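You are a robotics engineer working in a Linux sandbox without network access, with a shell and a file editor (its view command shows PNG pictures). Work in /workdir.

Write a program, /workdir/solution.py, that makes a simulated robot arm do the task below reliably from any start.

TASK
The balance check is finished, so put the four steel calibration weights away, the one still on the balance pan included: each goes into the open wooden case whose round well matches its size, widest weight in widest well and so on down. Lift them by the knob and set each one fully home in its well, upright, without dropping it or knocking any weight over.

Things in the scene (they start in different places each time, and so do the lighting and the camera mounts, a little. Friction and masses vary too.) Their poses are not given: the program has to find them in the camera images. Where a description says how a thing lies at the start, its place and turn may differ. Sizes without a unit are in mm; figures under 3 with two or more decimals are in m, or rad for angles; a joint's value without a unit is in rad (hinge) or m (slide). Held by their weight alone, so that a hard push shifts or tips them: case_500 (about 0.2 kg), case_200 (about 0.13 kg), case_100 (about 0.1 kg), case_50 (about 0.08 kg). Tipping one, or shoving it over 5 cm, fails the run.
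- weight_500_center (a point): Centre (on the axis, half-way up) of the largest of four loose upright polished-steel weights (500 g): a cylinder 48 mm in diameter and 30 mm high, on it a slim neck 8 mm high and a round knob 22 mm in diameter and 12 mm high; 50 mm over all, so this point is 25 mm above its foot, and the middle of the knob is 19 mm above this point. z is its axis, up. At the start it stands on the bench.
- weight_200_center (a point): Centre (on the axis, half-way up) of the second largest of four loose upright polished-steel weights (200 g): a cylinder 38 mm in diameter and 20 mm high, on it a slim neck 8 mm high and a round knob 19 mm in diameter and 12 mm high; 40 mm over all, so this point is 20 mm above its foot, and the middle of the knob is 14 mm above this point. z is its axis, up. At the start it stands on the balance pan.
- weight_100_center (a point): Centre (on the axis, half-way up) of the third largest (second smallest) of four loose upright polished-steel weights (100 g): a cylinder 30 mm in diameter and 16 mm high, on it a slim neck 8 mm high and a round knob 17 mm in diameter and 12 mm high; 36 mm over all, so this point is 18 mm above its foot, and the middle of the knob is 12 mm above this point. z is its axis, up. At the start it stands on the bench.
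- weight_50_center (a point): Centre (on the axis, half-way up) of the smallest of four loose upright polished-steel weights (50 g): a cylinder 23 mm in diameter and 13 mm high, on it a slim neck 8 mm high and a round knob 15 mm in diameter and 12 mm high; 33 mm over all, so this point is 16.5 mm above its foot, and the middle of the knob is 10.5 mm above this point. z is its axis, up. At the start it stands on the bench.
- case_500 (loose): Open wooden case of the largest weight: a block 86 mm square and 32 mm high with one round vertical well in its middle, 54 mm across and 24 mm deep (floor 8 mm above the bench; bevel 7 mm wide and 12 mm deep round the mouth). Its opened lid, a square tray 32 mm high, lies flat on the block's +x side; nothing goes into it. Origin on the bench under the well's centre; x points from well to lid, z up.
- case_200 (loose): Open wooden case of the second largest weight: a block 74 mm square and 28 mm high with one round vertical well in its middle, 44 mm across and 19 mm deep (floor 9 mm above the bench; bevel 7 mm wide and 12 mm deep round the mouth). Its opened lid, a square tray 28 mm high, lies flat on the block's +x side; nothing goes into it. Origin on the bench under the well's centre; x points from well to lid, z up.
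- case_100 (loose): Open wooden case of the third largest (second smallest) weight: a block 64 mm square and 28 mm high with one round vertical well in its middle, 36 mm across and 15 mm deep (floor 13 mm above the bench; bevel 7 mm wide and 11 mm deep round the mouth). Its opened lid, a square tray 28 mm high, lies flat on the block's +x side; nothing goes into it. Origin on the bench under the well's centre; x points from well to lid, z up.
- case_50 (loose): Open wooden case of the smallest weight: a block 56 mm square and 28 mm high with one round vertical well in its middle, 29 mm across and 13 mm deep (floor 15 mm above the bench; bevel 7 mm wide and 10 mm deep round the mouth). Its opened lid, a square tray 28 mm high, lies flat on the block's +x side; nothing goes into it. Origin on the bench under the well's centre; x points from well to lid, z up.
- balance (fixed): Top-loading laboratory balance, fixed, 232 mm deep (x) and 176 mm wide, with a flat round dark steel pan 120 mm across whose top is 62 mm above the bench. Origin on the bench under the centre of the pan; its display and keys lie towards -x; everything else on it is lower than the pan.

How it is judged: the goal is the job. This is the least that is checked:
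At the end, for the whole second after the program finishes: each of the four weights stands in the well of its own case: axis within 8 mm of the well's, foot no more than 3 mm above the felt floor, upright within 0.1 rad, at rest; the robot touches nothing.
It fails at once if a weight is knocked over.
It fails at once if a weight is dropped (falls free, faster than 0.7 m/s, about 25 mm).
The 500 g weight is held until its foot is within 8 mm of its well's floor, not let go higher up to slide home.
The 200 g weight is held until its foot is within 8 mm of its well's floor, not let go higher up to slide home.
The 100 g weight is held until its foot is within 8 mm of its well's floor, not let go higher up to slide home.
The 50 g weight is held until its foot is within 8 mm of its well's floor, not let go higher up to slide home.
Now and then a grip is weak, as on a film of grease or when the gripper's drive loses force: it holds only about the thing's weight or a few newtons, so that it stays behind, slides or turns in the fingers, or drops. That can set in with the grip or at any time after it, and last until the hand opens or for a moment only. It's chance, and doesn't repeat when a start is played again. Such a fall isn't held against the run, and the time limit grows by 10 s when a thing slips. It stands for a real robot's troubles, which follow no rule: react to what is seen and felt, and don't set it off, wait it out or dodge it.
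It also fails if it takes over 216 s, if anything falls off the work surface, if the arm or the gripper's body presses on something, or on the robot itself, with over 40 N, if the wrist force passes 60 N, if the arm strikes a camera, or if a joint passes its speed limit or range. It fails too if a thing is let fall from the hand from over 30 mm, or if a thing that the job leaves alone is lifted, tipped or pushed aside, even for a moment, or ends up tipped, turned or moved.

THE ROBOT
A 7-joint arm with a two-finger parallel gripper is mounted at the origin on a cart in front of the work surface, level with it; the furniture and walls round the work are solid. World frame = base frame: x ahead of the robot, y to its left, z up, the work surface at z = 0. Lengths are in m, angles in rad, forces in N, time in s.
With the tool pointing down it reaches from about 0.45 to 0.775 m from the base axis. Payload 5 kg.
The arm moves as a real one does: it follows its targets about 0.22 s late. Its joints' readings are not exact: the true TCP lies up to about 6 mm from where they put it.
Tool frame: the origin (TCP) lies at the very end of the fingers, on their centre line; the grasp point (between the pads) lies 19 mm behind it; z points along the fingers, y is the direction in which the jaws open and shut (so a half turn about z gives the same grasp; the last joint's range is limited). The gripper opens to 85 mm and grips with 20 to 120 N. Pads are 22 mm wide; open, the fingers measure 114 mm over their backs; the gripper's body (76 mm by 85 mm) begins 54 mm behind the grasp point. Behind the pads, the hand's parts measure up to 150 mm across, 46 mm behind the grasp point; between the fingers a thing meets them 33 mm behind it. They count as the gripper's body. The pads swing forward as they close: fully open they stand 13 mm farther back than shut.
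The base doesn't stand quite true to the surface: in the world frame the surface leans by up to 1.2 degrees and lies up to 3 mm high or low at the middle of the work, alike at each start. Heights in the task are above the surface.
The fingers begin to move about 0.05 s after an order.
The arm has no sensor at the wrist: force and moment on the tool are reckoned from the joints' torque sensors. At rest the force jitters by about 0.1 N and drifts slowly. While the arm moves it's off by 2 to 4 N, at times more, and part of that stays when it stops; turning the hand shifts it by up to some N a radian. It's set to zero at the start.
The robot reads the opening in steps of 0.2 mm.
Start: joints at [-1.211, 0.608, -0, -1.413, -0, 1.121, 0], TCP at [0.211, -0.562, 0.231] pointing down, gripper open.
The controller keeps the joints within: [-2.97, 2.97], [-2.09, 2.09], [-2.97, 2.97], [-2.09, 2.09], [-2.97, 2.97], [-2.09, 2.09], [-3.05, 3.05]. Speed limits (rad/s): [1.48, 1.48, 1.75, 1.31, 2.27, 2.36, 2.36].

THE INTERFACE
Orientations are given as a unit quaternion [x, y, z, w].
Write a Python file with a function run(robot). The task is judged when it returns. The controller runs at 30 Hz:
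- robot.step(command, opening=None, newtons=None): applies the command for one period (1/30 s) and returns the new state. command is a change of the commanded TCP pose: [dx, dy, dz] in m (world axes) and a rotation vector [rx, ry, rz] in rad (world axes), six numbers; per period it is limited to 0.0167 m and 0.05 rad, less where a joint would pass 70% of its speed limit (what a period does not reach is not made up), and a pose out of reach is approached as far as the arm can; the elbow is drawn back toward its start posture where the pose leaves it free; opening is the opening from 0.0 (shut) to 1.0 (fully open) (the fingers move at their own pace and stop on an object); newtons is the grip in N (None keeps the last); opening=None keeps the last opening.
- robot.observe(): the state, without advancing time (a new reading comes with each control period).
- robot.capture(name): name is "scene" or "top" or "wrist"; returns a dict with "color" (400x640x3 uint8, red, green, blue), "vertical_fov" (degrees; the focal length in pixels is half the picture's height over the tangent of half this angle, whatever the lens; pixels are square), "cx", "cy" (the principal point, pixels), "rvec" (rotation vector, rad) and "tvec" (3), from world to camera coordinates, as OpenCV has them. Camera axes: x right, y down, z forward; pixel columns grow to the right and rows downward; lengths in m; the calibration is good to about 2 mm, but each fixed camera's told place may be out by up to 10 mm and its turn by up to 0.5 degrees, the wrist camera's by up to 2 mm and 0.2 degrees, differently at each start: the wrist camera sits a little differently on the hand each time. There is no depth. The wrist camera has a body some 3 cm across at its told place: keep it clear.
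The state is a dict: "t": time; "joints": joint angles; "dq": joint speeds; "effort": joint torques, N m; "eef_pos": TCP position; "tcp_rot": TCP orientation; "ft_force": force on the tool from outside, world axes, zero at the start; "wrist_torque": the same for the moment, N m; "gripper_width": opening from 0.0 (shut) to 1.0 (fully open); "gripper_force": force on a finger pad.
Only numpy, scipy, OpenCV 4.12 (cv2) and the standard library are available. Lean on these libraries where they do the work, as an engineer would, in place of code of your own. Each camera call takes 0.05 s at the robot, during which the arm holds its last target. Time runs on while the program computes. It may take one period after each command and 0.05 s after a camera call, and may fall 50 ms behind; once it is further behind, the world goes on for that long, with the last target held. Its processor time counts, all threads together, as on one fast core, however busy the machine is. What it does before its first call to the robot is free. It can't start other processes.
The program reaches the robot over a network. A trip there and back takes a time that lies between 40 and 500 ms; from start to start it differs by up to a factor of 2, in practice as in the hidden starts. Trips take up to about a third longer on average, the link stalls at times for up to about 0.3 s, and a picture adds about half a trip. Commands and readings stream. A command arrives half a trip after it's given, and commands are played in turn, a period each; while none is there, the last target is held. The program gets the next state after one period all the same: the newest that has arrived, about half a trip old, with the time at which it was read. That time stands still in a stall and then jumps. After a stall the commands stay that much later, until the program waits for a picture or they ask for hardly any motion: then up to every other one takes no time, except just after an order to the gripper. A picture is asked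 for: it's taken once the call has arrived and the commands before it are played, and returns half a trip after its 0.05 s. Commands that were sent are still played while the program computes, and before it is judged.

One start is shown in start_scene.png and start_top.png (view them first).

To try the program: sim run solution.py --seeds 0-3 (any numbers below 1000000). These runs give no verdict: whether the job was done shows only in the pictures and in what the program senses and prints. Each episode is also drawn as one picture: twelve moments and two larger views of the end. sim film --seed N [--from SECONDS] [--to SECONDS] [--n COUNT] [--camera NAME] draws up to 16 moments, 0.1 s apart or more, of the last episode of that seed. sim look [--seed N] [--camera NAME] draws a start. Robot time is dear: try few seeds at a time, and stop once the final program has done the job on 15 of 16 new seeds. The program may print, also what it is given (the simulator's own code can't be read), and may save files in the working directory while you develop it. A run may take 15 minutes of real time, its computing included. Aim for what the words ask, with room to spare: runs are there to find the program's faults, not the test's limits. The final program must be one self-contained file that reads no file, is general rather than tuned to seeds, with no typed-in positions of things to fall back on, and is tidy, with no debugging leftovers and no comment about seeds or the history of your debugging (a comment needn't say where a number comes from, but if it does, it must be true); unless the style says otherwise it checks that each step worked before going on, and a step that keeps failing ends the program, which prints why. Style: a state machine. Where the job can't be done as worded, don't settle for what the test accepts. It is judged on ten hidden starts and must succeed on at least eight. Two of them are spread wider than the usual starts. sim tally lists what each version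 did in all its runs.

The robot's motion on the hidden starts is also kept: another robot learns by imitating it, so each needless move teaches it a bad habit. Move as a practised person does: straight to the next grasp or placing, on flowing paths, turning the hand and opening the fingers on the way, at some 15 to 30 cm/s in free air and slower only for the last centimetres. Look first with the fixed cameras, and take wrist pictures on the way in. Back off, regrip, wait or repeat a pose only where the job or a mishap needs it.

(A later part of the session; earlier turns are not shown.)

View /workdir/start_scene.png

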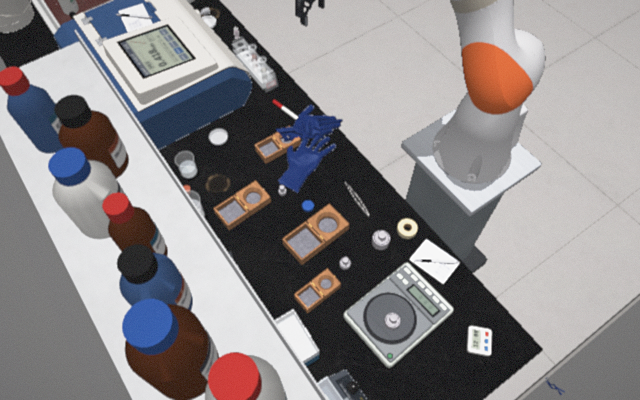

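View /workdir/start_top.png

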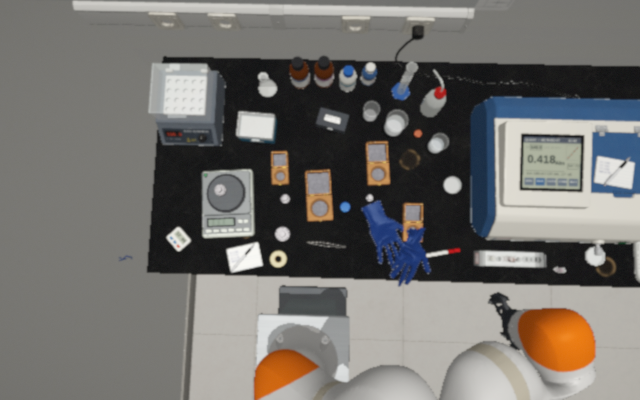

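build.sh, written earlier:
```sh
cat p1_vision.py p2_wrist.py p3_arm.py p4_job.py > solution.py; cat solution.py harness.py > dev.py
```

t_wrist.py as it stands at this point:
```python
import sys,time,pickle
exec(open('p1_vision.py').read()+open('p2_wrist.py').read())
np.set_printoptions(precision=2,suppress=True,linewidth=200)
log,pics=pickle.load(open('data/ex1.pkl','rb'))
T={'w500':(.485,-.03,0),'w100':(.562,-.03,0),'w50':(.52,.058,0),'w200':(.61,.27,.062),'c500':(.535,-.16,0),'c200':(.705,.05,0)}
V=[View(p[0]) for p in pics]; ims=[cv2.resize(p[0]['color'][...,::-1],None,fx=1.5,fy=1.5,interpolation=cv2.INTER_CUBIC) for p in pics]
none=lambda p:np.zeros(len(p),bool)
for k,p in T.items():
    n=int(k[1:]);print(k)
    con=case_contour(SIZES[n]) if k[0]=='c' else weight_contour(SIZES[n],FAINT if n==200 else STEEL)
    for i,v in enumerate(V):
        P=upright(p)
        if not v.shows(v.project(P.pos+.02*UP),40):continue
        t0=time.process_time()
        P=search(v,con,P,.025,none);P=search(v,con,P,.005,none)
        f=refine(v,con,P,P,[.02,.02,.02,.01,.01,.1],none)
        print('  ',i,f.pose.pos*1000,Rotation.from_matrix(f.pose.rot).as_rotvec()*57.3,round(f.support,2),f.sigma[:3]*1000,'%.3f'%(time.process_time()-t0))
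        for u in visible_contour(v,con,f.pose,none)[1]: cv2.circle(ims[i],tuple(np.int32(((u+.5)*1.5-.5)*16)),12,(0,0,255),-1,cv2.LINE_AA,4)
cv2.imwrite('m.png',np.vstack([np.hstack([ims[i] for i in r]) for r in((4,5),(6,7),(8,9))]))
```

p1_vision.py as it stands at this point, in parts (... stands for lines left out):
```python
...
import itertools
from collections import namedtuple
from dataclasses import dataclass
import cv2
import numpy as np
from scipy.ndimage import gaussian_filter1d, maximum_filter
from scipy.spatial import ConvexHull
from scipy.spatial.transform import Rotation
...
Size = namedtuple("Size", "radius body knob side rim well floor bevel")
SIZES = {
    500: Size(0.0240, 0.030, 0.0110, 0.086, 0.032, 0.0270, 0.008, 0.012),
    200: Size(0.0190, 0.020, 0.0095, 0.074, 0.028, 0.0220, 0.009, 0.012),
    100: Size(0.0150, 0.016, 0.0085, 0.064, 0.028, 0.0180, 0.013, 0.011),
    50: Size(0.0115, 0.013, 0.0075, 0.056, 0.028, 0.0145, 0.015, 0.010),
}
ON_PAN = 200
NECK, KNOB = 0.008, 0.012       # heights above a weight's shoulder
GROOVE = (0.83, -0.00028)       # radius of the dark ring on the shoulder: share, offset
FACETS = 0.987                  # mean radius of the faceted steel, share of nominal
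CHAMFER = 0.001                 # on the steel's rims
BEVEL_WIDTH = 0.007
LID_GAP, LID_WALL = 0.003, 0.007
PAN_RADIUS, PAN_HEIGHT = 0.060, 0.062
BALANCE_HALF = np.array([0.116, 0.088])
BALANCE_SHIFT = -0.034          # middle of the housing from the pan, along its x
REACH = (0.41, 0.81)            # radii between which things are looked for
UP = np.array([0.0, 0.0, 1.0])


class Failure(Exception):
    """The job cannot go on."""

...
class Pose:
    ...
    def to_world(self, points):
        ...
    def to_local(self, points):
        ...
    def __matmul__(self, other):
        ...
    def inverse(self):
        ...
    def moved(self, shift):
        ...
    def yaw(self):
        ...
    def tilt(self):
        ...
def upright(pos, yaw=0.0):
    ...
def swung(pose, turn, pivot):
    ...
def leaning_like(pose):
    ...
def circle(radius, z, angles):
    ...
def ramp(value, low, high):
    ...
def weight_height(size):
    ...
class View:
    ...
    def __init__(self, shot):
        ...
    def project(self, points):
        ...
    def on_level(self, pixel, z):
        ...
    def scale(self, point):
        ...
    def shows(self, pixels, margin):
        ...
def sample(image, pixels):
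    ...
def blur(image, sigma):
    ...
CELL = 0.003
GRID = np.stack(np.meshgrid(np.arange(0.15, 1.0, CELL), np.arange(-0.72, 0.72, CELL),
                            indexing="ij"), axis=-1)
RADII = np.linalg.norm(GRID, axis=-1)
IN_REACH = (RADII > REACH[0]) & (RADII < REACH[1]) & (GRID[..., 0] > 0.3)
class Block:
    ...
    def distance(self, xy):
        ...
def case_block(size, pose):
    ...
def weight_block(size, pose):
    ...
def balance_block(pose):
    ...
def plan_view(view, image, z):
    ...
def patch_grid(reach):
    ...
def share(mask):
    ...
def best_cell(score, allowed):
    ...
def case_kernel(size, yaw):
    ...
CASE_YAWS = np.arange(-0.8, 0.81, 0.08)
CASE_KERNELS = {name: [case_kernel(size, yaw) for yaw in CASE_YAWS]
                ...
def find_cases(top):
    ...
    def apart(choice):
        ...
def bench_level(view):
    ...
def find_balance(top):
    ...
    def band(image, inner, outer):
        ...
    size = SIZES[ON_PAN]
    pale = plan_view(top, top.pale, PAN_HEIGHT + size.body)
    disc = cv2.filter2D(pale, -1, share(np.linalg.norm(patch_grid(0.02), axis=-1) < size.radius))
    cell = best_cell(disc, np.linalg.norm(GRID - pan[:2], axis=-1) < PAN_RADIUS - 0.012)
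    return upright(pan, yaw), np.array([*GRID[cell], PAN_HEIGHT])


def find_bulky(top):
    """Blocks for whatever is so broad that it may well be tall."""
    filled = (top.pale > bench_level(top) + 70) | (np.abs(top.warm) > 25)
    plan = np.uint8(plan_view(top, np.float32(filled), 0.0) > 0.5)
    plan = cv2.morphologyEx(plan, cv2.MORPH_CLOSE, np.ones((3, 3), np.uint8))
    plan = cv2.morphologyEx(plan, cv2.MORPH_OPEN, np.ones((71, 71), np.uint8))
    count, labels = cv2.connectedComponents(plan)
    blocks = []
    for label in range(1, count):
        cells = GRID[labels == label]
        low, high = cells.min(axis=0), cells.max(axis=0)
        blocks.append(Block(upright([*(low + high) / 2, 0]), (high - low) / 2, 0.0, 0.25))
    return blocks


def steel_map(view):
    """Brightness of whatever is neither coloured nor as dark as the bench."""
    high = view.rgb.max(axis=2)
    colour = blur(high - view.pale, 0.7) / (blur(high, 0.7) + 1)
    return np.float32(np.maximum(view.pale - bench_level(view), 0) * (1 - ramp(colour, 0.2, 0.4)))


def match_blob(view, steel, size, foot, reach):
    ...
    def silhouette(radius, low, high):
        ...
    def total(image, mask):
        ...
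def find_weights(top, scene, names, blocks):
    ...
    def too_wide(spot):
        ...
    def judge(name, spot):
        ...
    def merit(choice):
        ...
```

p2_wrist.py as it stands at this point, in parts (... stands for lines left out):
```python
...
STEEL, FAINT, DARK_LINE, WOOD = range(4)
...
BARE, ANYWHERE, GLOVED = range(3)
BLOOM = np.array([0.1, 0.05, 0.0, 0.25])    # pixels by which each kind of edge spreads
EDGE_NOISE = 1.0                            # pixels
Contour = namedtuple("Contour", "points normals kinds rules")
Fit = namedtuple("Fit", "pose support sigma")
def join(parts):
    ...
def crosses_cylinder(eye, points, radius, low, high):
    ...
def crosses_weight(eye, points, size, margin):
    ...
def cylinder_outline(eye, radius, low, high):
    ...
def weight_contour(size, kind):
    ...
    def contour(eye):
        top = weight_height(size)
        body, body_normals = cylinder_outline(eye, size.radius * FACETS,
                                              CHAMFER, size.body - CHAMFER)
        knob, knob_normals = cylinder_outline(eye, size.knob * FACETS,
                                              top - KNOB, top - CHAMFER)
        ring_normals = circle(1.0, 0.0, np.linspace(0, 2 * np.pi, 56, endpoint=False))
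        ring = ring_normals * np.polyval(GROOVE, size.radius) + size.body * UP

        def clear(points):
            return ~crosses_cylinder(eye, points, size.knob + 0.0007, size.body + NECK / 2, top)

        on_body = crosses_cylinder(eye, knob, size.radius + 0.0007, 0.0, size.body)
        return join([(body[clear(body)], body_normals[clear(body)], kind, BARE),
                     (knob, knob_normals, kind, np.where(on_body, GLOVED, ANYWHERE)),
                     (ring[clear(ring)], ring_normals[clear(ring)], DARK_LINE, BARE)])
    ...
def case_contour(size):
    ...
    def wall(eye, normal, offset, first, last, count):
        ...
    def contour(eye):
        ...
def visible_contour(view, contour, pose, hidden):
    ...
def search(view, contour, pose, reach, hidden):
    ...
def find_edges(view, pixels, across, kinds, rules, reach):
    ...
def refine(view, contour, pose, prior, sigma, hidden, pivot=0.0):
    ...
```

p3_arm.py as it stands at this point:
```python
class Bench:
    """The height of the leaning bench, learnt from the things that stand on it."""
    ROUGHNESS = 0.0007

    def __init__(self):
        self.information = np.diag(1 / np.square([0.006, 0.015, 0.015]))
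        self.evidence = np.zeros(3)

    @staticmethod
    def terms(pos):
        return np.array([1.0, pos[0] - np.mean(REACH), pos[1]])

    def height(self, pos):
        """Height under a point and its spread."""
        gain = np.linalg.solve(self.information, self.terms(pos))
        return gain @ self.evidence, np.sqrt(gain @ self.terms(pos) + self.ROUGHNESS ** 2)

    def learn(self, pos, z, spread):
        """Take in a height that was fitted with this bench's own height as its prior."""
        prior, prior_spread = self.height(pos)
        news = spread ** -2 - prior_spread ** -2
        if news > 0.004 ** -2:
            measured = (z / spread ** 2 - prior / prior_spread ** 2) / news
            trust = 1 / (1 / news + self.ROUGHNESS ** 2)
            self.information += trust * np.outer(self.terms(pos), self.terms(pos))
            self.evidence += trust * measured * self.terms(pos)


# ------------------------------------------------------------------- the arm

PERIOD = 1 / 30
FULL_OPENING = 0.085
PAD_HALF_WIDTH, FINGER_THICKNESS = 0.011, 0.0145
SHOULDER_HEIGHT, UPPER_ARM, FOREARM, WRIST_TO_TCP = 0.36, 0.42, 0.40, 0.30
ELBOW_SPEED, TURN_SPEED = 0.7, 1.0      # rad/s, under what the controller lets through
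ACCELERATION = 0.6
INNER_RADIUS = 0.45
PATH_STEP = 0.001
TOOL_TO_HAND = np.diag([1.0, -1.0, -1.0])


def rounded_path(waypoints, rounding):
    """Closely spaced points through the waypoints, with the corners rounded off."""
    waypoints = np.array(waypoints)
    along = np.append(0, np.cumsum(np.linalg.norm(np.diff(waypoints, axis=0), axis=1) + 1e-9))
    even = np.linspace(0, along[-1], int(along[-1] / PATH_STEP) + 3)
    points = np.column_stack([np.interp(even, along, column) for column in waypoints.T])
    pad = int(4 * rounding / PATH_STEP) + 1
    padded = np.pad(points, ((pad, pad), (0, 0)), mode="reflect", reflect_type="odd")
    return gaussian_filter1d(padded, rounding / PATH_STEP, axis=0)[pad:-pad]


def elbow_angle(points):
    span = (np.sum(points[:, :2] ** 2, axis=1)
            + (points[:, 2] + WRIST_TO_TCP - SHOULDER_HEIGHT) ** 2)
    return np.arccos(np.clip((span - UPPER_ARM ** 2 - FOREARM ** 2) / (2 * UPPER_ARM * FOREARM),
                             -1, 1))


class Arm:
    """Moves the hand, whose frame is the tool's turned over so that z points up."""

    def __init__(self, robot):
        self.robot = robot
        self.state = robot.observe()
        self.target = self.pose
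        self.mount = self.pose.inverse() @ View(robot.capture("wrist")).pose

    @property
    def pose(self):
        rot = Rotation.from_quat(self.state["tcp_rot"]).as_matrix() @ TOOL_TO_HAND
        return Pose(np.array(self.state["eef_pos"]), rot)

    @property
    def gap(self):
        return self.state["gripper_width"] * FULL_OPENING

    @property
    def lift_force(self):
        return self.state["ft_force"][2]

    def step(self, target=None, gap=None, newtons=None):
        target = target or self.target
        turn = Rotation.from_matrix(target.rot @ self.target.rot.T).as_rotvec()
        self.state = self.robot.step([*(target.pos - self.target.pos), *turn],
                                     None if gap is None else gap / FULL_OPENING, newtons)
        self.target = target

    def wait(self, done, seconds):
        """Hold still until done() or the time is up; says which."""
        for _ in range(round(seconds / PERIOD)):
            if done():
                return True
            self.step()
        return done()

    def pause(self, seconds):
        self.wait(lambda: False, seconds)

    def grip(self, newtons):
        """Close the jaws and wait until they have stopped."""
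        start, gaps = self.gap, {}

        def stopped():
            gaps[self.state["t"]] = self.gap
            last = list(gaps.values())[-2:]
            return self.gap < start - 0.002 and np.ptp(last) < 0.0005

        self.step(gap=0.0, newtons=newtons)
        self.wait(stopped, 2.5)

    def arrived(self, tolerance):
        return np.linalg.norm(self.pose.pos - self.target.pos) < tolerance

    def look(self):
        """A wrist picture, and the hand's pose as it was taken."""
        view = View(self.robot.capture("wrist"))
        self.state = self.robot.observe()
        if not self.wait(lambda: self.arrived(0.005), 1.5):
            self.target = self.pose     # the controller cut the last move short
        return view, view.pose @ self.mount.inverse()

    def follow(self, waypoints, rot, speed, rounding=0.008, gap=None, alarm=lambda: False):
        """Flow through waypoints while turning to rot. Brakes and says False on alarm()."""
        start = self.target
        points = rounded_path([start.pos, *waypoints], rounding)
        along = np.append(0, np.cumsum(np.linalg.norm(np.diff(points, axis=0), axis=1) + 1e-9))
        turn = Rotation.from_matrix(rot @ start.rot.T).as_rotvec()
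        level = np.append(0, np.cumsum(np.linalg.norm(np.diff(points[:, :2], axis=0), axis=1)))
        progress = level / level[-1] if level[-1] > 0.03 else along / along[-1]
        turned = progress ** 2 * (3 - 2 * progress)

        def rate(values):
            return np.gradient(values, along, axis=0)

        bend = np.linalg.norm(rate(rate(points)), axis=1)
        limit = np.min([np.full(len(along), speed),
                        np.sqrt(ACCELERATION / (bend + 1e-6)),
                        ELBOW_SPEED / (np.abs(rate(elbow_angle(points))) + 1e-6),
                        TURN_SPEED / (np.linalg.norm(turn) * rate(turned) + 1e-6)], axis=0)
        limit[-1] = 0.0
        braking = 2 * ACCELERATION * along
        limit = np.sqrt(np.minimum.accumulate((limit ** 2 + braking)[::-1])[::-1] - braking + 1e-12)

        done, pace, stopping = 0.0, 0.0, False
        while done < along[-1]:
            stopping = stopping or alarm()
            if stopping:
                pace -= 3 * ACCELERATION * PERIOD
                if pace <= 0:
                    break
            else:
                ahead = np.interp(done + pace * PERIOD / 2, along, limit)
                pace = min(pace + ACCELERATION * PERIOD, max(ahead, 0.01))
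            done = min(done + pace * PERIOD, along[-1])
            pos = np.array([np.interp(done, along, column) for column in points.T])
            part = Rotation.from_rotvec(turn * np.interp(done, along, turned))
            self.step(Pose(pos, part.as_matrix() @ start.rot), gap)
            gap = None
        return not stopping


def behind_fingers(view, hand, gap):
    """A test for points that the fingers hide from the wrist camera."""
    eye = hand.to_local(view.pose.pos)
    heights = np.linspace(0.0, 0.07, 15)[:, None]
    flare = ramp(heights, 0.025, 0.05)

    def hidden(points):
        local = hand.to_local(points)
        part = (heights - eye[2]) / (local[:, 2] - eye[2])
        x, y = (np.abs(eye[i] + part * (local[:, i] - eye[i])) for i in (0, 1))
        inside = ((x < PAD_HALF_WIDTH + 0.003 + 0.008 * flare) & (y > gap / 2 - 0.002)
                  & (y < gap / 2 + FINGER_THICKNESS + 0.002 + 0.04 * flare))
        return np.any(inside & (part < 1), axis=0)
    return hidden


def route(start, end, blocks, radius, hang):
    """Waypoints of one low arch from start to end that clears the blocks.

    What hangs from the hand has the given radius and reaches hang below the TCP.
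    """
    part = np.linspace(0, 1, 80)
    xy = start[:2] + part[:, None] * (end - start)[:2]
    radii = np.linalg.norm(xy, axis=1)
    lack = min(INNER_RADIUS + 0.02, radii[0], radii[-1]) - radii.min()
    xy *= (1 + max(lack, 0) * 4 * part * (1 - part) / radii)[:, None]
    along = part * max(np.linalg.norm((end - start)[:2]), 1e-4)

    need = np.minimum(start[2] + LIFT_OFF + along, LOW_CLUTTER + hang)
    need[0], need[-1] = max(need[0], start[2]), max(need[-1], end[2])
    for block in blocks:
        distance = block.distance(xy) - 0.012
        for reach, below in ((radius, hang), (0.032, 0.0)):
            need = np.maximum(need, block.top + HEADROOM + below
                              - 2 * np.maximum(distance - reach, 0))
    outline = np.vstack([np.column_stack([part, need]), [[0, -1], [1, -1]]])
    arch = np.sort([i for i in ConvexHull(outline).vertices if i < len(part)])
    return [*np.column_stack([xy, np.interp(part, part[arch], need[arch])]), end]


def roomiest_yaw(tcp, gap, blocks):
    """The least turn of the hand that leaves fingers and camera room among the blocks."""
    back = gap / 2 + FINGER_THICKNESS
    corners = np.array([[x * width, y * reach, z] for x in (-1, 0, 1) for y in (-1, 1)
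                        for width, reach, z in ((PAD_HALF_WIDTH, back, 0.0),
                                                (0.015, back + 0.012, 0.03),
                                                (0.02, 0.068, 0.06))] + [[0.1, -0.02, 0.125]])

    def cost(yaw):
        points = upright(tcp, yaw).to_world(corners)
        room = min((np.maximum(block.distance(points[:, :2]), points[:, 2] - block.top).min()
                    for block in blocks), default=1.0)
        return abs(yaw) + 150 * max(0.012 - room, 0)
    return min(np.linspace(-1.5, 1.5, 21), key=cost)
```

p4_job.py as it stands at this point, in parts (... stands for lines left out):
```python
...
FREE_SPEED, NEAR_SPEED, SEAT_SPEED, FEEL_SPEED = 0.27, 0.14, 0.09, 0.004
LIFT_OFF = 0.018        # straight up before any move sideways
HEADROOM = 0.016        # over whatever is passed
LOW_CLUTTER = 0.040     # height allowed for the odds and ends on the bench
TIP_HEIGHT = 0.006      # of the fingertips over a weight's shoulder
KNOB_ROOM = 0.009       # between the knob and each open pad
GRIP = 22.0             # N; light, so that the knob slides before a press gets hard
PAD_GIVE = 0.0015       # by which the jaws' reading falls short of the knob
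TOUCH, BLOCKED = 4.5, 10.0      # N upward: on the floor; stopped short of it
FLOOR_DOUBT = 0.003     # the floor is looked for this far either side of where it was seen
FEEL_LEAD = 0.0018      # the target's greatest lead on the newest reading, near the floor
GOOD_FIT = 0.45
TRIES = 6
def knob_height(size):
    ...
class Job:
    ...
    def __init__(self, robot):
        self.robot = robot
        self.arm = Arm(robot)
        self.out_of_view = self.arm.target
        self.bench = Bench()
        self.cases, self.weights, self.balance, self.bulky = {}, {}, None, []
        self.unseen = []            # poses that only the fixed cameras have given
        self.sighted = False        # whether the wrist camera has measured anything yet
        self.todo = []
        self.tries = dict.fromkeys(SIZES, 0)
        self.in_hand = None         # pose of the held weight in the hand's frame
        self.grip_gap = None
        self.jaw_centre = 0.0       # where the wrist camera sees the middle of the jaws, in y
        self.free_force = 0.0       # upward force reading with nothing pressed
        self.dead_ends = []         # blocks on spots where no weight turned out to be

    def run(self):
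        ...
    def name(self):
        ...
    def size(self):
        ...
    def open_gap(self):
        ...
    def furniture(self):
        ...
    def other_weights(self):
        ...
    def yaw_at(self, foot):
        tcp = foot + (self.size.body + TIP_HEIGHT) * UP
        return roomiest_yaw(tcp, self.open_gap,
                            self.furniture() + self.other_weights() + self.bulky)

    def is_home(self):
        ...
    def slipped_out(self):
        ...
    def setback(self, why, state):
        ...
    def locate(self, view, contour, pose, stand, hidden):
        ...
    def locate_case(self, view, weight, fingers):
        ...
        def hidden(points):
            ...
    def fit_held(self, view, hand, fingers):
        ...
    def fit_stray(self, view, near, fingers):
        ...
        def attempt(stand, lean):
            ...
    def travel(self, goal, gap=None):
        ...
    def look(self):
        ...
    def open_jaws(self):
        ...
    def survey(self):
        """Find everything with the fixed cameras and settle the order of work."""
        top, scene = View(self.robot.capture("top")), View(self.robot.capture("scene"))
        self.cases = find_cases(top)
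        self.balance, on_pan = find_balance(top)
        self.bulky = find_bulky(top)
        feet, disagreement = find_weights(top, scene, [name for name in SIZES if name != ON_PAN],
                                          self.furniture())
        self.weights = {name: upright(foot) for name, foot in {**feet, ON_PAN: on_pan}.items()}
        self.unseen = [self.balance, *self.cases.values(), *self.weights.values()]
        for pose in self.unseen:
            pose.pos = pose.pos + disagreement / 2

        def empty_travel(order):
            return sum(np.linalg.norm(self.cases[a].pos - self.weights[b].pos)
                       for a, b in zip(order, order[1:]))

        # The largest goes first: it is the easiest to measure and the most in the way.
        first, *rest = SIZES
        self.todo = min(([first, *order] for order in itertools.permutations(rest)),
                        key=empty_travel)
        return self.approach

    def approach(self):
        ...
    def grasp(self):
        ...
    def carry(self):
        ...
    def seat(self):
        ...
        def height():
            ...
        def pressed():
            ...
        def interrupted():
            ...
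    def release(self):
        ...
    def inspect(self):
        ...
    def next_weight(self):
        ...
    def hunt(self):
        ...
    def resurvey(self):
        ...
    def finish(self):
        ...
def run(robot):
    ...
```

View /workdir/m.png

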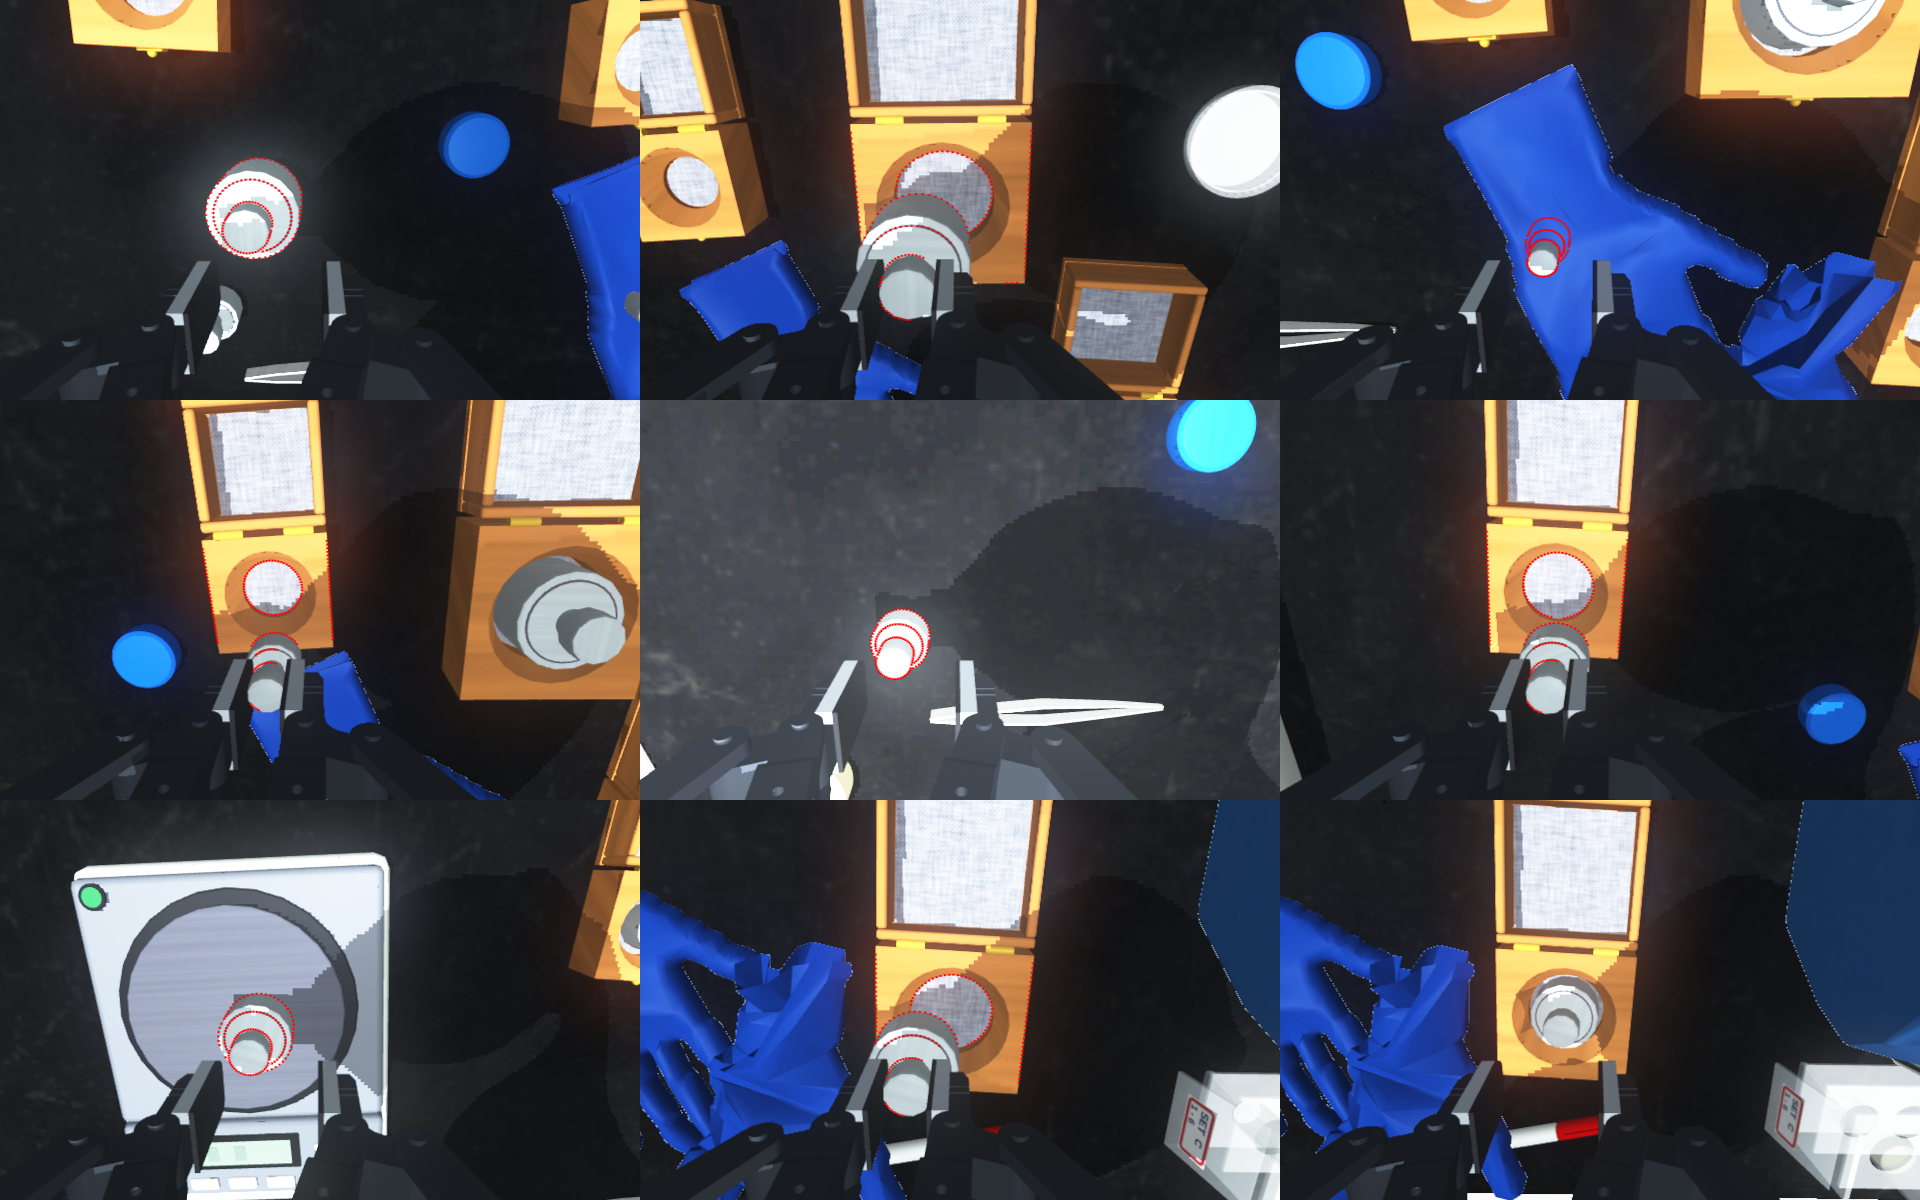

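```bash
cd /workdir; python3 - <<'E'
s=open('p1_vision.py').read()
a=s.index('def find_bulky');b=s.index('def steel_map');s=s[:a]+s[b:]
open('p1_vision.py','w').write(s)
s=open('p2_wrist.py').read()
s=s.replace("size.knob * FACETS,","size.knob * FACETS - 0.00015,")
open('p2_wrist.py','w').write(s)
s=open('p3_arm.py').read()
s=s.replace("INNER_RADIUS = 0.45\n","INNER_RADIUS = 0.47                     # paths bend outward to keep this far from the base\nSIDE_LIMIT = 0.57                       # the hand is turned to keep within this of y = 0\n").replace("INNER_RADIUS + 0.02","INNER_RADIUS")
s=s.replace('''                    for block in blocks), default=1.0)
''','''                    for block in blocks), default=1.0)
        room = min(room, SIDE_LIMIT - np.abs(points[:, 1]).max())
''')
open('p3_arm.py','w').write(s)
s=open('p4_job.py').read()
s=s.replace("self.balance, self.bulky = {}, {}, None, []","self.balance = {}, {}, None").replace("        self.bulky = find_bulky(top)\n","").replace('''self.open_gap,
                            self.furniture() + self.other_weights() + self.bulky)''',"self.open_gap, self.furniture() + self.other_weights())")
open('p4_job.py','w').write(s)
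E
sh build.sh; for s in 20 34 14 41; do sim run dev.py --seeds $s > out$s.txt & done; wait; cat out20.txt out34.txt out14.txt out41.txt
```

```text
seed 20: ran (39.72 s, 0.53 s of it while the program computed)
  peaks (forces smoothed over 0.04 s; joint_speed as a share of its limit): {'wrist_N': 18.27, 'joint_speed': 0.53}
  printed:
    data/run_1799227032807137847.pkl
    0.0 approach [500]
        fit [ 607.73 -200.86    6.36] d [ 1.99 -1.17  6.36] rot [-0.29 -0.01  0.  ] sup 1.00 sz 0.48
        grip 20.6 F 23.0 yaw 0.00
        fit [ 454.54 -423.39   57.17] d [ 0.01 -1.4  -0.18] rot [-0.1   0.07  0.  ] sup 0.89 sz 0.62
        fit [ 453.63 -428.11    8.44] d [0.06 0.14 0.67] rot [ 0.09 -0.05 -2.06] sup 1.00 sz 0.50
        seat: foot-floor 0.64  F 9.2
    10.9 approach [100]
        fit [ 414.07 -153.37    6.81] d [ 0.28 -0.    0.64] rot [-0.16  0.08 -0.  ] sup 0.63 sz 0.93
        grip 15.5 F 22.7 yaw 0.00
        fit [679.67  45.39  48.91] d [-0.21 -0.09 -0.88] rot [-0.02  0.56  0.  ] sup 0.92 sz 0.67
        fit [698.31  51.06   3.44] d [-0.34 -0.09 -0.82] rot [-0.04 -0.1   0.94] sup 1.00 sz 0.37
        seat: foot-floor 0.85  F 7.2
    19.1 approach [50]
        fit [479.73  51.58   4.24] d [-0.08  0.05 -0.51] rot [-0.2   0.19  0.  ] sup 0.77 sz 0.90
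        grip 13.4 F 22.8 yaw 0.00
        fit [608.09 -97.19  49.71] d [-0.21  0.16 -0.94] rot [-0.02  0.73  0.  ] sup 1.00 sz 0.73
        fit [ 625.3  -108.13    5.37] d [ 0.28 -0.04  0.21] rot [-0.05 -0.11 -1.06] sup 1.00 sz 0.36
        seat: foot-floor -0.15  F 5.3
    26.8 approach [200]
        fit [577.94 278.18  63.81] d [-0.06 -0.1  -0.27] rot [-0.11  0.22 -0.  ] sup 0.95 sz 0.62
        grip 17.5 F 22.5 yaw 0.00
        fit [ 557.77 -284.99   53.2 ] d [-0.01  0.16 -0.58] rot [ 0.   0.3 -0. ] sup 0.89 sz 0.61
        fit [ 561.65 -298.      7.01] d [ 0.3   0.01 -0.14] rot [0.04 0.05 0.84] sup 1.00 sz 0.40
        seat: foot-floor 0.02  F 7.1
    36.2 finish []
    all four weights are in their cases
seed 20 drawn, picture: /workdir/pics/film_12_20.png
1 run
seed 34: ran (37.52 s, 0.51 s of it while the program computed)
  peaks (forces smoothed over 0.04 s; joint_speed as a share of its limit): {'wrist_N': 19.76, 'joint_speed': 0.51}
  printed:
    data/run_1799227032804600685.pkl
    0.0 approach [500]
        fit [507.88  20.45   2.59] d [ 0.96 -0.72  2.59] rot [-0.29 -0.08  0.  ] sup 1.00 sz 0.52
        grip 20.6 F 22.7 yaw -0.00
        fit [ 434.09 -343.28   52.23] d [-0.26 -0.3  -0.32] rot [-0.02  0.02  0.  ] sup 0.89 sz 0.55
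        fit [ 439.34 -355.17    6.56] d [ 1.05 -1.28  3.96] rot [-0.02 -0.05  1.44] sup 1.00 sz 0.49
        seat: foot-floor 0.25  F 8.4
    10.6 approach [50]
        fit [436.41  81.09   1.31] d [-0.28 -0.07 -0.91] rot [-0.15  0.26 -0.  ] sup 1.00 sz 0.88
        grip 13.6 F 22.7 yaw -0.00
        fit [ 561.15 -133.54   49.88] d [-0.14  0.1   0.01] rot [-0.02  0.37  0.  ] sup 1.00 sz 0.72
        fit [ 574.91 -143.2     4.78] d [0.39 0.11 0.47] rot [-0.2  -0.14  0.06] sup 1.00 sz 0.38
        seat: foot-floor -0.86  F 6.4
    19.0 approach [100]
        fit [445.12 -99.24   3.26] d [ 0.04  0.16 -0.29] rot [-0.18  0.21 -0.  ] sup 1.00 sz 0.61
        grip 15.7 F 22.7 yaw -0.00
        fit [598.83  13.6   48.48] d [ 0.12 -0.16  0.07] rot [-0.04  0.05  0.  ] sup 1.00 sz 0.66
        fit [619.65  23.04   2.92] d [ 0.08 -0.13 -0.01] rot [-0.11 -0.15  0.97] sup 1.00 sz 0.38
        seat: foot-floor -0.49  F 4.9
    25.8 approach [200]
        fit [578.64 307.59  61.51] d [-0.14 -0.37  0.23] rot [-0.05  0.17  0.  ] sup 0.99 sz 0.61
        grip 17.7 F 22.5 yaw -0.00
        fit [ 521.81 -229.38   53.48] d [0.13 0.15 0.13] rot [-0.01 -0.01 -0.  ] sup 1.00 sz 0.62
        fit [ 525.81 -245.39    5.56] d [ 0.01  0.19 -0.04] rot [-0.   -0.08  0.61] sup 1.00 sz 0.49
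        seat: foot-floor -0.63  F 4.8
    34.4 finish []
    all four weights are in their cases
seed 34 drawn, picture: /workdir/pics/film_13_34.png
1 run
seed 14: ran (36.63 s, 0.49 s of it while the program computed)
  peaks (forces smoothed over 0.04 s; joint_speed as a share of its limit): {'wrist_N': 19.8, 'joint_speed': 0.53}
  printed:
    data/run_1799227032768057559.pkl
    0.0 approach [500]
        fit [513.93 -16.62   3.1 ] d [ 1.09 -0.22  3.1 ] rot [-0.23 -0.06 -0.  ] sup 1.00 sz 0.50
        grip 20.6 F 23.0 yaw 0.00
        fit [ 547.62 -179.8    52.53] d [ 0.19 -1.53  0.11] rot [-0.02 -0.18 -0.  ] sup 0.82 sz 0.88
        fit [ 556.26 -193.96    5.04] d [1.27 0.37 2.04] rot [ 0.1  -0.25  1.69] sup 0.99 sz 0.35
        seat: foot-floor 0.28  F 7.3
    10.6 approach [50]
        fit [576.53  18.32   2.36] d [-0.03  0.05 -0.67] rot [ 0.01  0.21 -0.  ] sup 1.00 sz 0.85
        grip 13.6 F 22.6 yaw 0.00
        fit [616.56  87.48  46.65] d [-0.26  0.12 -0.01] rot [-0.01  0.54  0.  ] sup 1.00 sz 0.73
        fit [631.59  97.94   1.7 ] d [0.44 0.03 0.3 ] rot [ 0.04  0.01 -1.41] sup 1.00 sz 0.47
        seat: foot-floor 0.07  F 5.0
    17.4 approach [200]
        fit [629.54 265.54  62.41] d [ 0.63 -0.35  0.54] rot [ 0.04  0.1  -0.  ] sup 1.00 sz 0.61
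        grip 17.5 F 22.4 yaw 0.00
        fit [603.74 -52.17  50.79] d [-0.03  0.05 -0.06] rot [ 0.03  0.13 -0.  ] sup 0.87 sz 0.60
        fit [610.56 -64.37   3.82] d [0.41 0.17 0.37] rot [ 0.12 -0.09 -0.5 ] sup 1.00 sz 0.34
        seat: foot-floor -0.57  F 5.1
    25.3 approach [100]
        fit [ 374.09 -244.51    5.48] d [-0.12 -0.29 -0.06] rot [-0.21 -0.01 -0.  ] sup 0.85 sz 1.11
        grip 15.7 F 22.8 yaw 0.00
        fit [ 589.5 -344.7   51.9] d [ 0.16 -0.16 -0.2 ] rot [-0.04  0.06  0.  ] sup 0.87 sz 0.68
        fit [ 606.   -349.47    7.15] d [0.79 0.08 0.62] rot [-0.21  0.05 -2.81] sup 1.00 sz 0.35
        seat: foot-floor -0.15  F 5.0
    33.2 finish []
    all four weights are in their cases
seed 14 drawn, picture: /workdir/pics/film_11_14.png
1 run
seed 41: ran (41.05 s, 0.48 s of it while the program computed)
  peaks (forces smoothed over 0.04 s; joint_speed as a share of its limit): {'wrist_N': 17.65, 'joint_speed': 0.51}
  printed:
    data/run_1799227032768804950.pkl
    0.0 approach [500]
        fit [442.78  51.75   3.45] d [ 1.31 -0.64  3.45] rot [-0.24 -0.   -0.  ] sup 1.00 sz 0.50
        grip 20.6 F 23.1 yaw -0.00
        fit [532.64 -46.35  52.56] d [ 0.21 -1.31  0.09] rot [-0.11 -0.09 -0.  ] sup 0.90 sz 0.89
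        fit [549.13 -53.73   4.63] d [0.8  0.06 1.69] rot [-0.23 -0.02  0.92] sup 1.00 sz 0.31
        seat: foot-floor 0.25  F 6.3
    11.4 approach [100]
        fit [ 475.58 -128.71    4.57] d [-0.32 -0.09 -0.15] rot [-0.18  0.25  0.  ] sup 1.00 sz 0.84
        grip 15.5 F 22.6 yaw -0.00
        fit [ 569.35 -247.77   50.83] d [ 0.16  0.14 -0.2 ] rot [-0.04  0.15  0.  ] sup 0.99 sz 0.69
        fit [ 584.61 -257.06    6.8 ] d [ 0.6  -0.05  1.26] rot [-0.24  0.07 -1.02] sup 1.00 sz 0.33
        seat: foot-floor -0.66  F 6.3
    19.1 approach [200]
        fit [610.36 304.7   63.41] d [ 0.14  0.18 -0.41] rot [-0.07  0.25 -0.  ] sup 1.00 sz 0.69
        grip 17.5 F 22.6 yaw -0.00
        fit [549.44 112.19  53.65] d [-0.02 -0.03 -0.06] rot [ 0.    0.24 -0.  ] sup 0.88 sz 0.61
        fit [556.1  101.64   2.91] d [ 0.05 -0.18 -0.26] rot [0.01 0.02 0.48] sup 1.00 sz 0.33
        seat: foot-floor -0.40  F 4.6
    28.4 approach [50]
        fit [464.02 114.75   2.34] d [-0.38 -0.18 -0.41] rot [-0.19  0.31  0.  ] sup 1.00 sz 0.69
        grip 13.6 F 22.7 yaw -0.00
        fit [ 463.16 -448.4    53.48] d [ 0.03  0.13 -0.46] rot [-0.03  0.28  0.  ] sup 1.00 sz 0.71
        fit [ 470.96 -460.87    9.58] d [ 0.99 -0.06  1.29] rot [-0.22  0.1  -2.46] sup 1.00 sz 0.37
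        seat: foot-floor -0.57  F 8.2
    37.4 finish []
    all four weights are in their cases
seed 41 drawn, picture: /workdir/pics/film_10_41.png
1 run
```

```bash
cd /workdir; sed -i 's/^REACH = (0.41, 0.81)/REACH = (0.40, 0.81)/' p1_vision.py; cat > fault.py <<'E'

# ---- fault injection (development only): PLAN = {name: (state, step)}
_step0=_R.step; _F={'t':None,'done':set(),'mask':False}
def _fstep(s,c,o=None,n=None):
    k,st,w=_LOG['ev'][-1] if _LOG['ev'] else (0,'',[])
    i=len(_LOG['steps'])-k
    if w and w[0] in PLAN and w[0] not in _F['done'] and PLAN[w[0]][0]==st and i>=PLAN[w[0]][1]:
        _F['done'].add(w[0]); _F['t']=0; _F['mask']=True; _F['g']=_LOG['steps'][-1][2]['gripper_width']; o=_F['g']+.07; print('   !! let go',w,st,i,s.p*1e3)
    elif _F['t'] is not None:
        _F['t']+=1
        if _F['t']==7: o=0.0; _F['t']=None
    if st in('hunt','inspect','release'): _F['mask']=False; _F['t']=None
    r=_step0(s,c,o,n)
    if _F['mask'] and (r['gripper_width']>_F['g']+.01 or _F['mask']==2):
        _F['mask']=2; r=dict(r,gripper_width=0.0)
    return r
_R.step=_fstep
E
sh build.sh; mk(){ (cat dev.py; echo "PLAN=$2"; cat fault.py) > $1; }
mk f1.py "{500:('carry',1),200:('carry',40),100:('carry',25),50:('seat',4)}"
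mk f2.py "{500:('carry',30),200:('carry',12),100:('seat',1),50:('carry',38)}"
sim run f1.py --seeds 3 > o1.txt & sim run f2.py --seeds 10 > o2.txt; wait; cat o1.txt o2.txt
```

```text
seed 3: ran (75.68 s, 2.27 s of it while the program computed)
  peaks (forces smoothed over 0.04 s; joint_speed as a share of its limit): {'wrist_N': 17.4, 'joint_speed': 0.53}
  printed:
    data/run_1799227121265131237.pkl
    0.0 approach [500]
        fit [460.9   59.78   3.04] d [ 1.08 -0.44  3.04] rot [-0.14 -0.03 -0.  ] sup 1.00 sz 0.56
        grip 20.6 F 22.8 yaw 0.00
       !! let go [500] carry 1 [460.96  59.75  39.71]
    500 g weight: it slipped out of the fingers
    6.9 hunt [500]
        stray [498.24  42.77   3.04] tilt 0.00 [1.0, 1.0, 1.0, 0.05, 0.94]
        grip 20.6 F 22.8 yaw 0.00
        fit [557.14  10.98  52.72] d [ 0.4  -1.14 -0.13] rot [-0.07 -0.24 -0.  ] sup 0.85 sz 0.88
        fit [576.23   6.56   3.33] d [ 0.45 -0.11 -0.06] rot [-0.19 -0.01 -0.07] sup 1.00 sz 0.28
        seat: foot-floor 0.18  F 5.7
    12.8 approach [200]
        fit [576.95 258.87  63.3 ] d [-0.84  0.47 -1.87] rot [-0.04  0.22  0.  ] sup 1.00 sz 0.68
        grip 17.5 F 22.5 yaw 0.00
       !! let go [200] carry 40 [599.68 -13.51 103.89]
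    200 g weight: it slipped out of the fingers
    18.1 hunt [200]
    200 g weight: not in the wrist camera's sight
        stray [597.01  27.13  35.33] tilt 0.00 [0.4, 0.4, 0.55, 0.7, 0.32, 0.41, 0.45, 0.47, 0.39, 0.42, 0.43, 0.54, 0.52, 0.34, 0.48, 0.45]
    22.9 hunt [200]
        stray [709.82 -77.93   4.92] tilt 0.00 [1.0, 1.0, 1.0, 0.14]
        grip 17.5 F 22.8 yaw 0.00
        fit [ 630.93 -328.88   50.48] d [ 0.79  0.11 -1.28] rot [-0.01 -0.32 -0.  ] sup 0.76 sz 0.64
        fit [ 632.32 -329.09   50.27] d [-7.87 -0.01 -3.01] rot [-0.09 13.74  0.02] sup 0.57 sz 0.79
        fit [ 631.05 -328.98   51.21] d [ 0.9   0.08 -0.56] rot [ 0.02  0.21 -0.  ] sup 0.76 sz 1.02
        fit [ 618.97 -329.98   47.7 ] d [-1.13 -0.93 -5.59] rot [-0.01  3.72  0.  ] sup 0.17 sz 2.15
        fit [ 631.24 -328.97   50.47] d [-8.95  0.11  1.19] rot [-0.08 16.25  0.02] sup 0.68 sz 0.78
        fit [ 631.01 -328.95   50.93] d [0.86 0.11 3.16] rot [-0.01  0.03  0.  ] sup 0.76 sz 1.03
        fit [ 617.29 -327.42   51.07] d [-2.81  1.62  1.78] rot [ 0.06  4.94 -0.  ] sup 0.45 sz 3.70
        fit [ 631.28 -328.91   49.88] d [-8.91  0.17  4.6 ] rot [-0.13 15.58  0.04] sup 0.62 sz 0.81
        fit [ 630.94 -328.91   50.6 ] d [0.79 0.16 6.84] rot [-0.04 -0.15 -0.  ] sup 0.76 sz 1.06
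        fit [ 614.15 -327.07   44.43] d [-5.95  1.98 -0.85] rot [ 0.08  9.21 -0.01] sup 0.41 sz 2.96
        fit [ 634.75 -329.17   45.03] d [-5.44 -0.09  3.75] rot [-0.19  4.04  0.01] sup 0.25 sz 1.85
        fit [ 630.84 -328.85   50.17] d [ 0.7   0.22 10.4 ] rot [-0.08 -0.38 -0.  ] sup 0.76 sz 1.10
        fit [ 619.31 -327.18   46.51] d [-0.79  1.87  5.22] rot [ 0.06  5.94 -0.01] sup 0.43 sz 2.20
        fit [ 634.1  -337.25    7.41] d [0.54 0.33 1.38] rot [-0.   -0.   -2.22] sup 1.00 sz 0.35
        seat: foot-floor -0.79  F 5.6
    34.2 approach [100]
        fit [ 421.7  -181.7     4.98] d [-0.16 -0.01 -0.4 ] rot [-0.1   0.24 -0.  ] sup 1.00 sz 0.72
        grip 15.5 F 22.8 yaw 0.00
       !! let go [100] carry 25 [ 528.85 -194.88   73.35]
    100 g weight: it slipped out of the fingers
    39.4 hunt [100]
    100 g weight: not in the wrist camera's sight
        stray [ 482.76 -190.28   33.58] tilt 0.00 [0.45, 0.46, 0.28, 0.14, 0.22, 0.31, 0.32, 0.29, 0.48, 0.5, 0.22, 0.33, 0.23, 0.27, 0.24, 0.42]
    43.0 hunt [100]
    100 g weight: not in the wrist camera's sight
        stray [ 405.32 -426.08    7.5 ] tilt 0.00 [0.0, 0.0, 0.0, 0.12, 0.03, 0.02, 0.0, 0.0, 0.1, 0.06, 0.05, 0.01, 0.05, 0.01, 0.09, 0.06]
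    47.8 hunt [100]
    100 g weight: not in the wrist camera's sight
        stray [ 425.73 -443.38    7.72] tilt 0.00 [0.07, 0.04, 0.0, 0.0, 0.07, 0.07, 0.16, 0.01, 0.13, 0.09, 0.04, 0.05, 0.08, 0.12, 0.13, 0.08]
    52.5 hunt [100]
    100 g weight: not in the wrist camera's sight
        stray [375.58 -99.87   4.14] tilt 0.00 [0.0, 0.0, 0.0, 0.22, 0.0, 0.2, 0.0, 0.0, 0.0, 0.0, 0.0, 0.2, 0.0, 0.0, 0.0, 0.0]
    60.2 hunt [100]
    100 g weight: not in the wrist camera's sight
        stray [375.58 -99.87   4.14] tilt 0.00 [0.0, 0.0, 0.0, 0.21, 0.0, 0.24, 0.0, 0.0, 0.0, 0.0, 0.0, 0.2, 0.0, 0.06, 0.0, 0.0]
    68.0 hunt [100]
    100 g weight: not in the wrist camera's sight
    stopped: the 100 g weight keeps failing; last: not in the wrist camera's sight
seed 3 drawn, picture: /workdir/pics/film_14_3.png
1 run
seed 10: ran (52.58 s, 2.27 s of it while the program computed)
  peaks (forces smoothed over 0.04 s; joint_speed as a share of its limit): {'wrist_N': 19.14, 'joint_speed': 0.53}
  printed:
    data/run_1799227121128784789.pkl
    0.0 approach [500]
        fit [435.74 132.12   0.48] d [0.18 0.05 0.48] rot [-0.17 -0.03 -0.  ] sup 1.00 sz 0.52
        grip 20.6 F 22.6 yaw -0.00
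       !! let go [500] carry 30 [583.41  67.1   86.19]
    500 g weight: it slipped out of the fingers
    9.1 hunt [500]
    500 g weight: not in the wrist camera's sight
        stray [545.61  84.72   0.41] tilt 0.00 [0.03, 0.18, 0.18, 0.06, 0.0, 0.01, 0.14, 0.02, 0.19, 0.14, 0.02, 0.12, 0.11, 0.09, 0.11, 0.13]
    14.2 hunt [500]
    500 g weight: not in the wrist camera's sight
        stray [592.5   71.92  32.35] tilt 0.00 [0.36, 0.17, 0.11, 0.1, 0.38, 0.19, 0.26, 0.15, 0.2, 0.33, 0.24, 0.24, 0.25, 0.2, 0.21, 0.24]
    23.0 hunt [500]
    500 g weight: not in the wrist camera's sight
        stray [400.91 -63.45   0.42] tilt 0.00 [0.04, 0.02, 0.01, 0.1, 0.06, 0.16, 0.12, 0.16, 0.13, 0.11, 0.0, 0.13, 0.15, 0.16, 0.15, 0.06]
    30.4 hunt [500]
    500 g weight: not in the wrist camera's sight
        stray [400.91 -63.45   0.42] tilt 0.00 [0.05, 0.02, 0.02, 0.11, 0.0, 0.17, 0.19, 0.17, 0.13, 0.11, 0.0, 0.05, 0.15, 0.16, 0.14, 0.07]
    37.8 hunt [500]
    500 g weight: not in the wrist camera's sight
        stray [400.91 -63.45   0.42] tilt 0.00 [0.05, 0.02, 0.01, 0.1, 0.0, 0.16, 0.19, 0.16, 0.13, 0.11, 0.0, 0.13, 0.16, 0.16, 0.14, 0.07]
    45.2 hunt [500]
    500 g weight: not in the wrist camera's sight
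    stopped: the 500 g weight keeps failing; last: not in the wrist camera's sight
seed 10 drawn, picture: /workdir/pics/film_15_10.png
1 run
```

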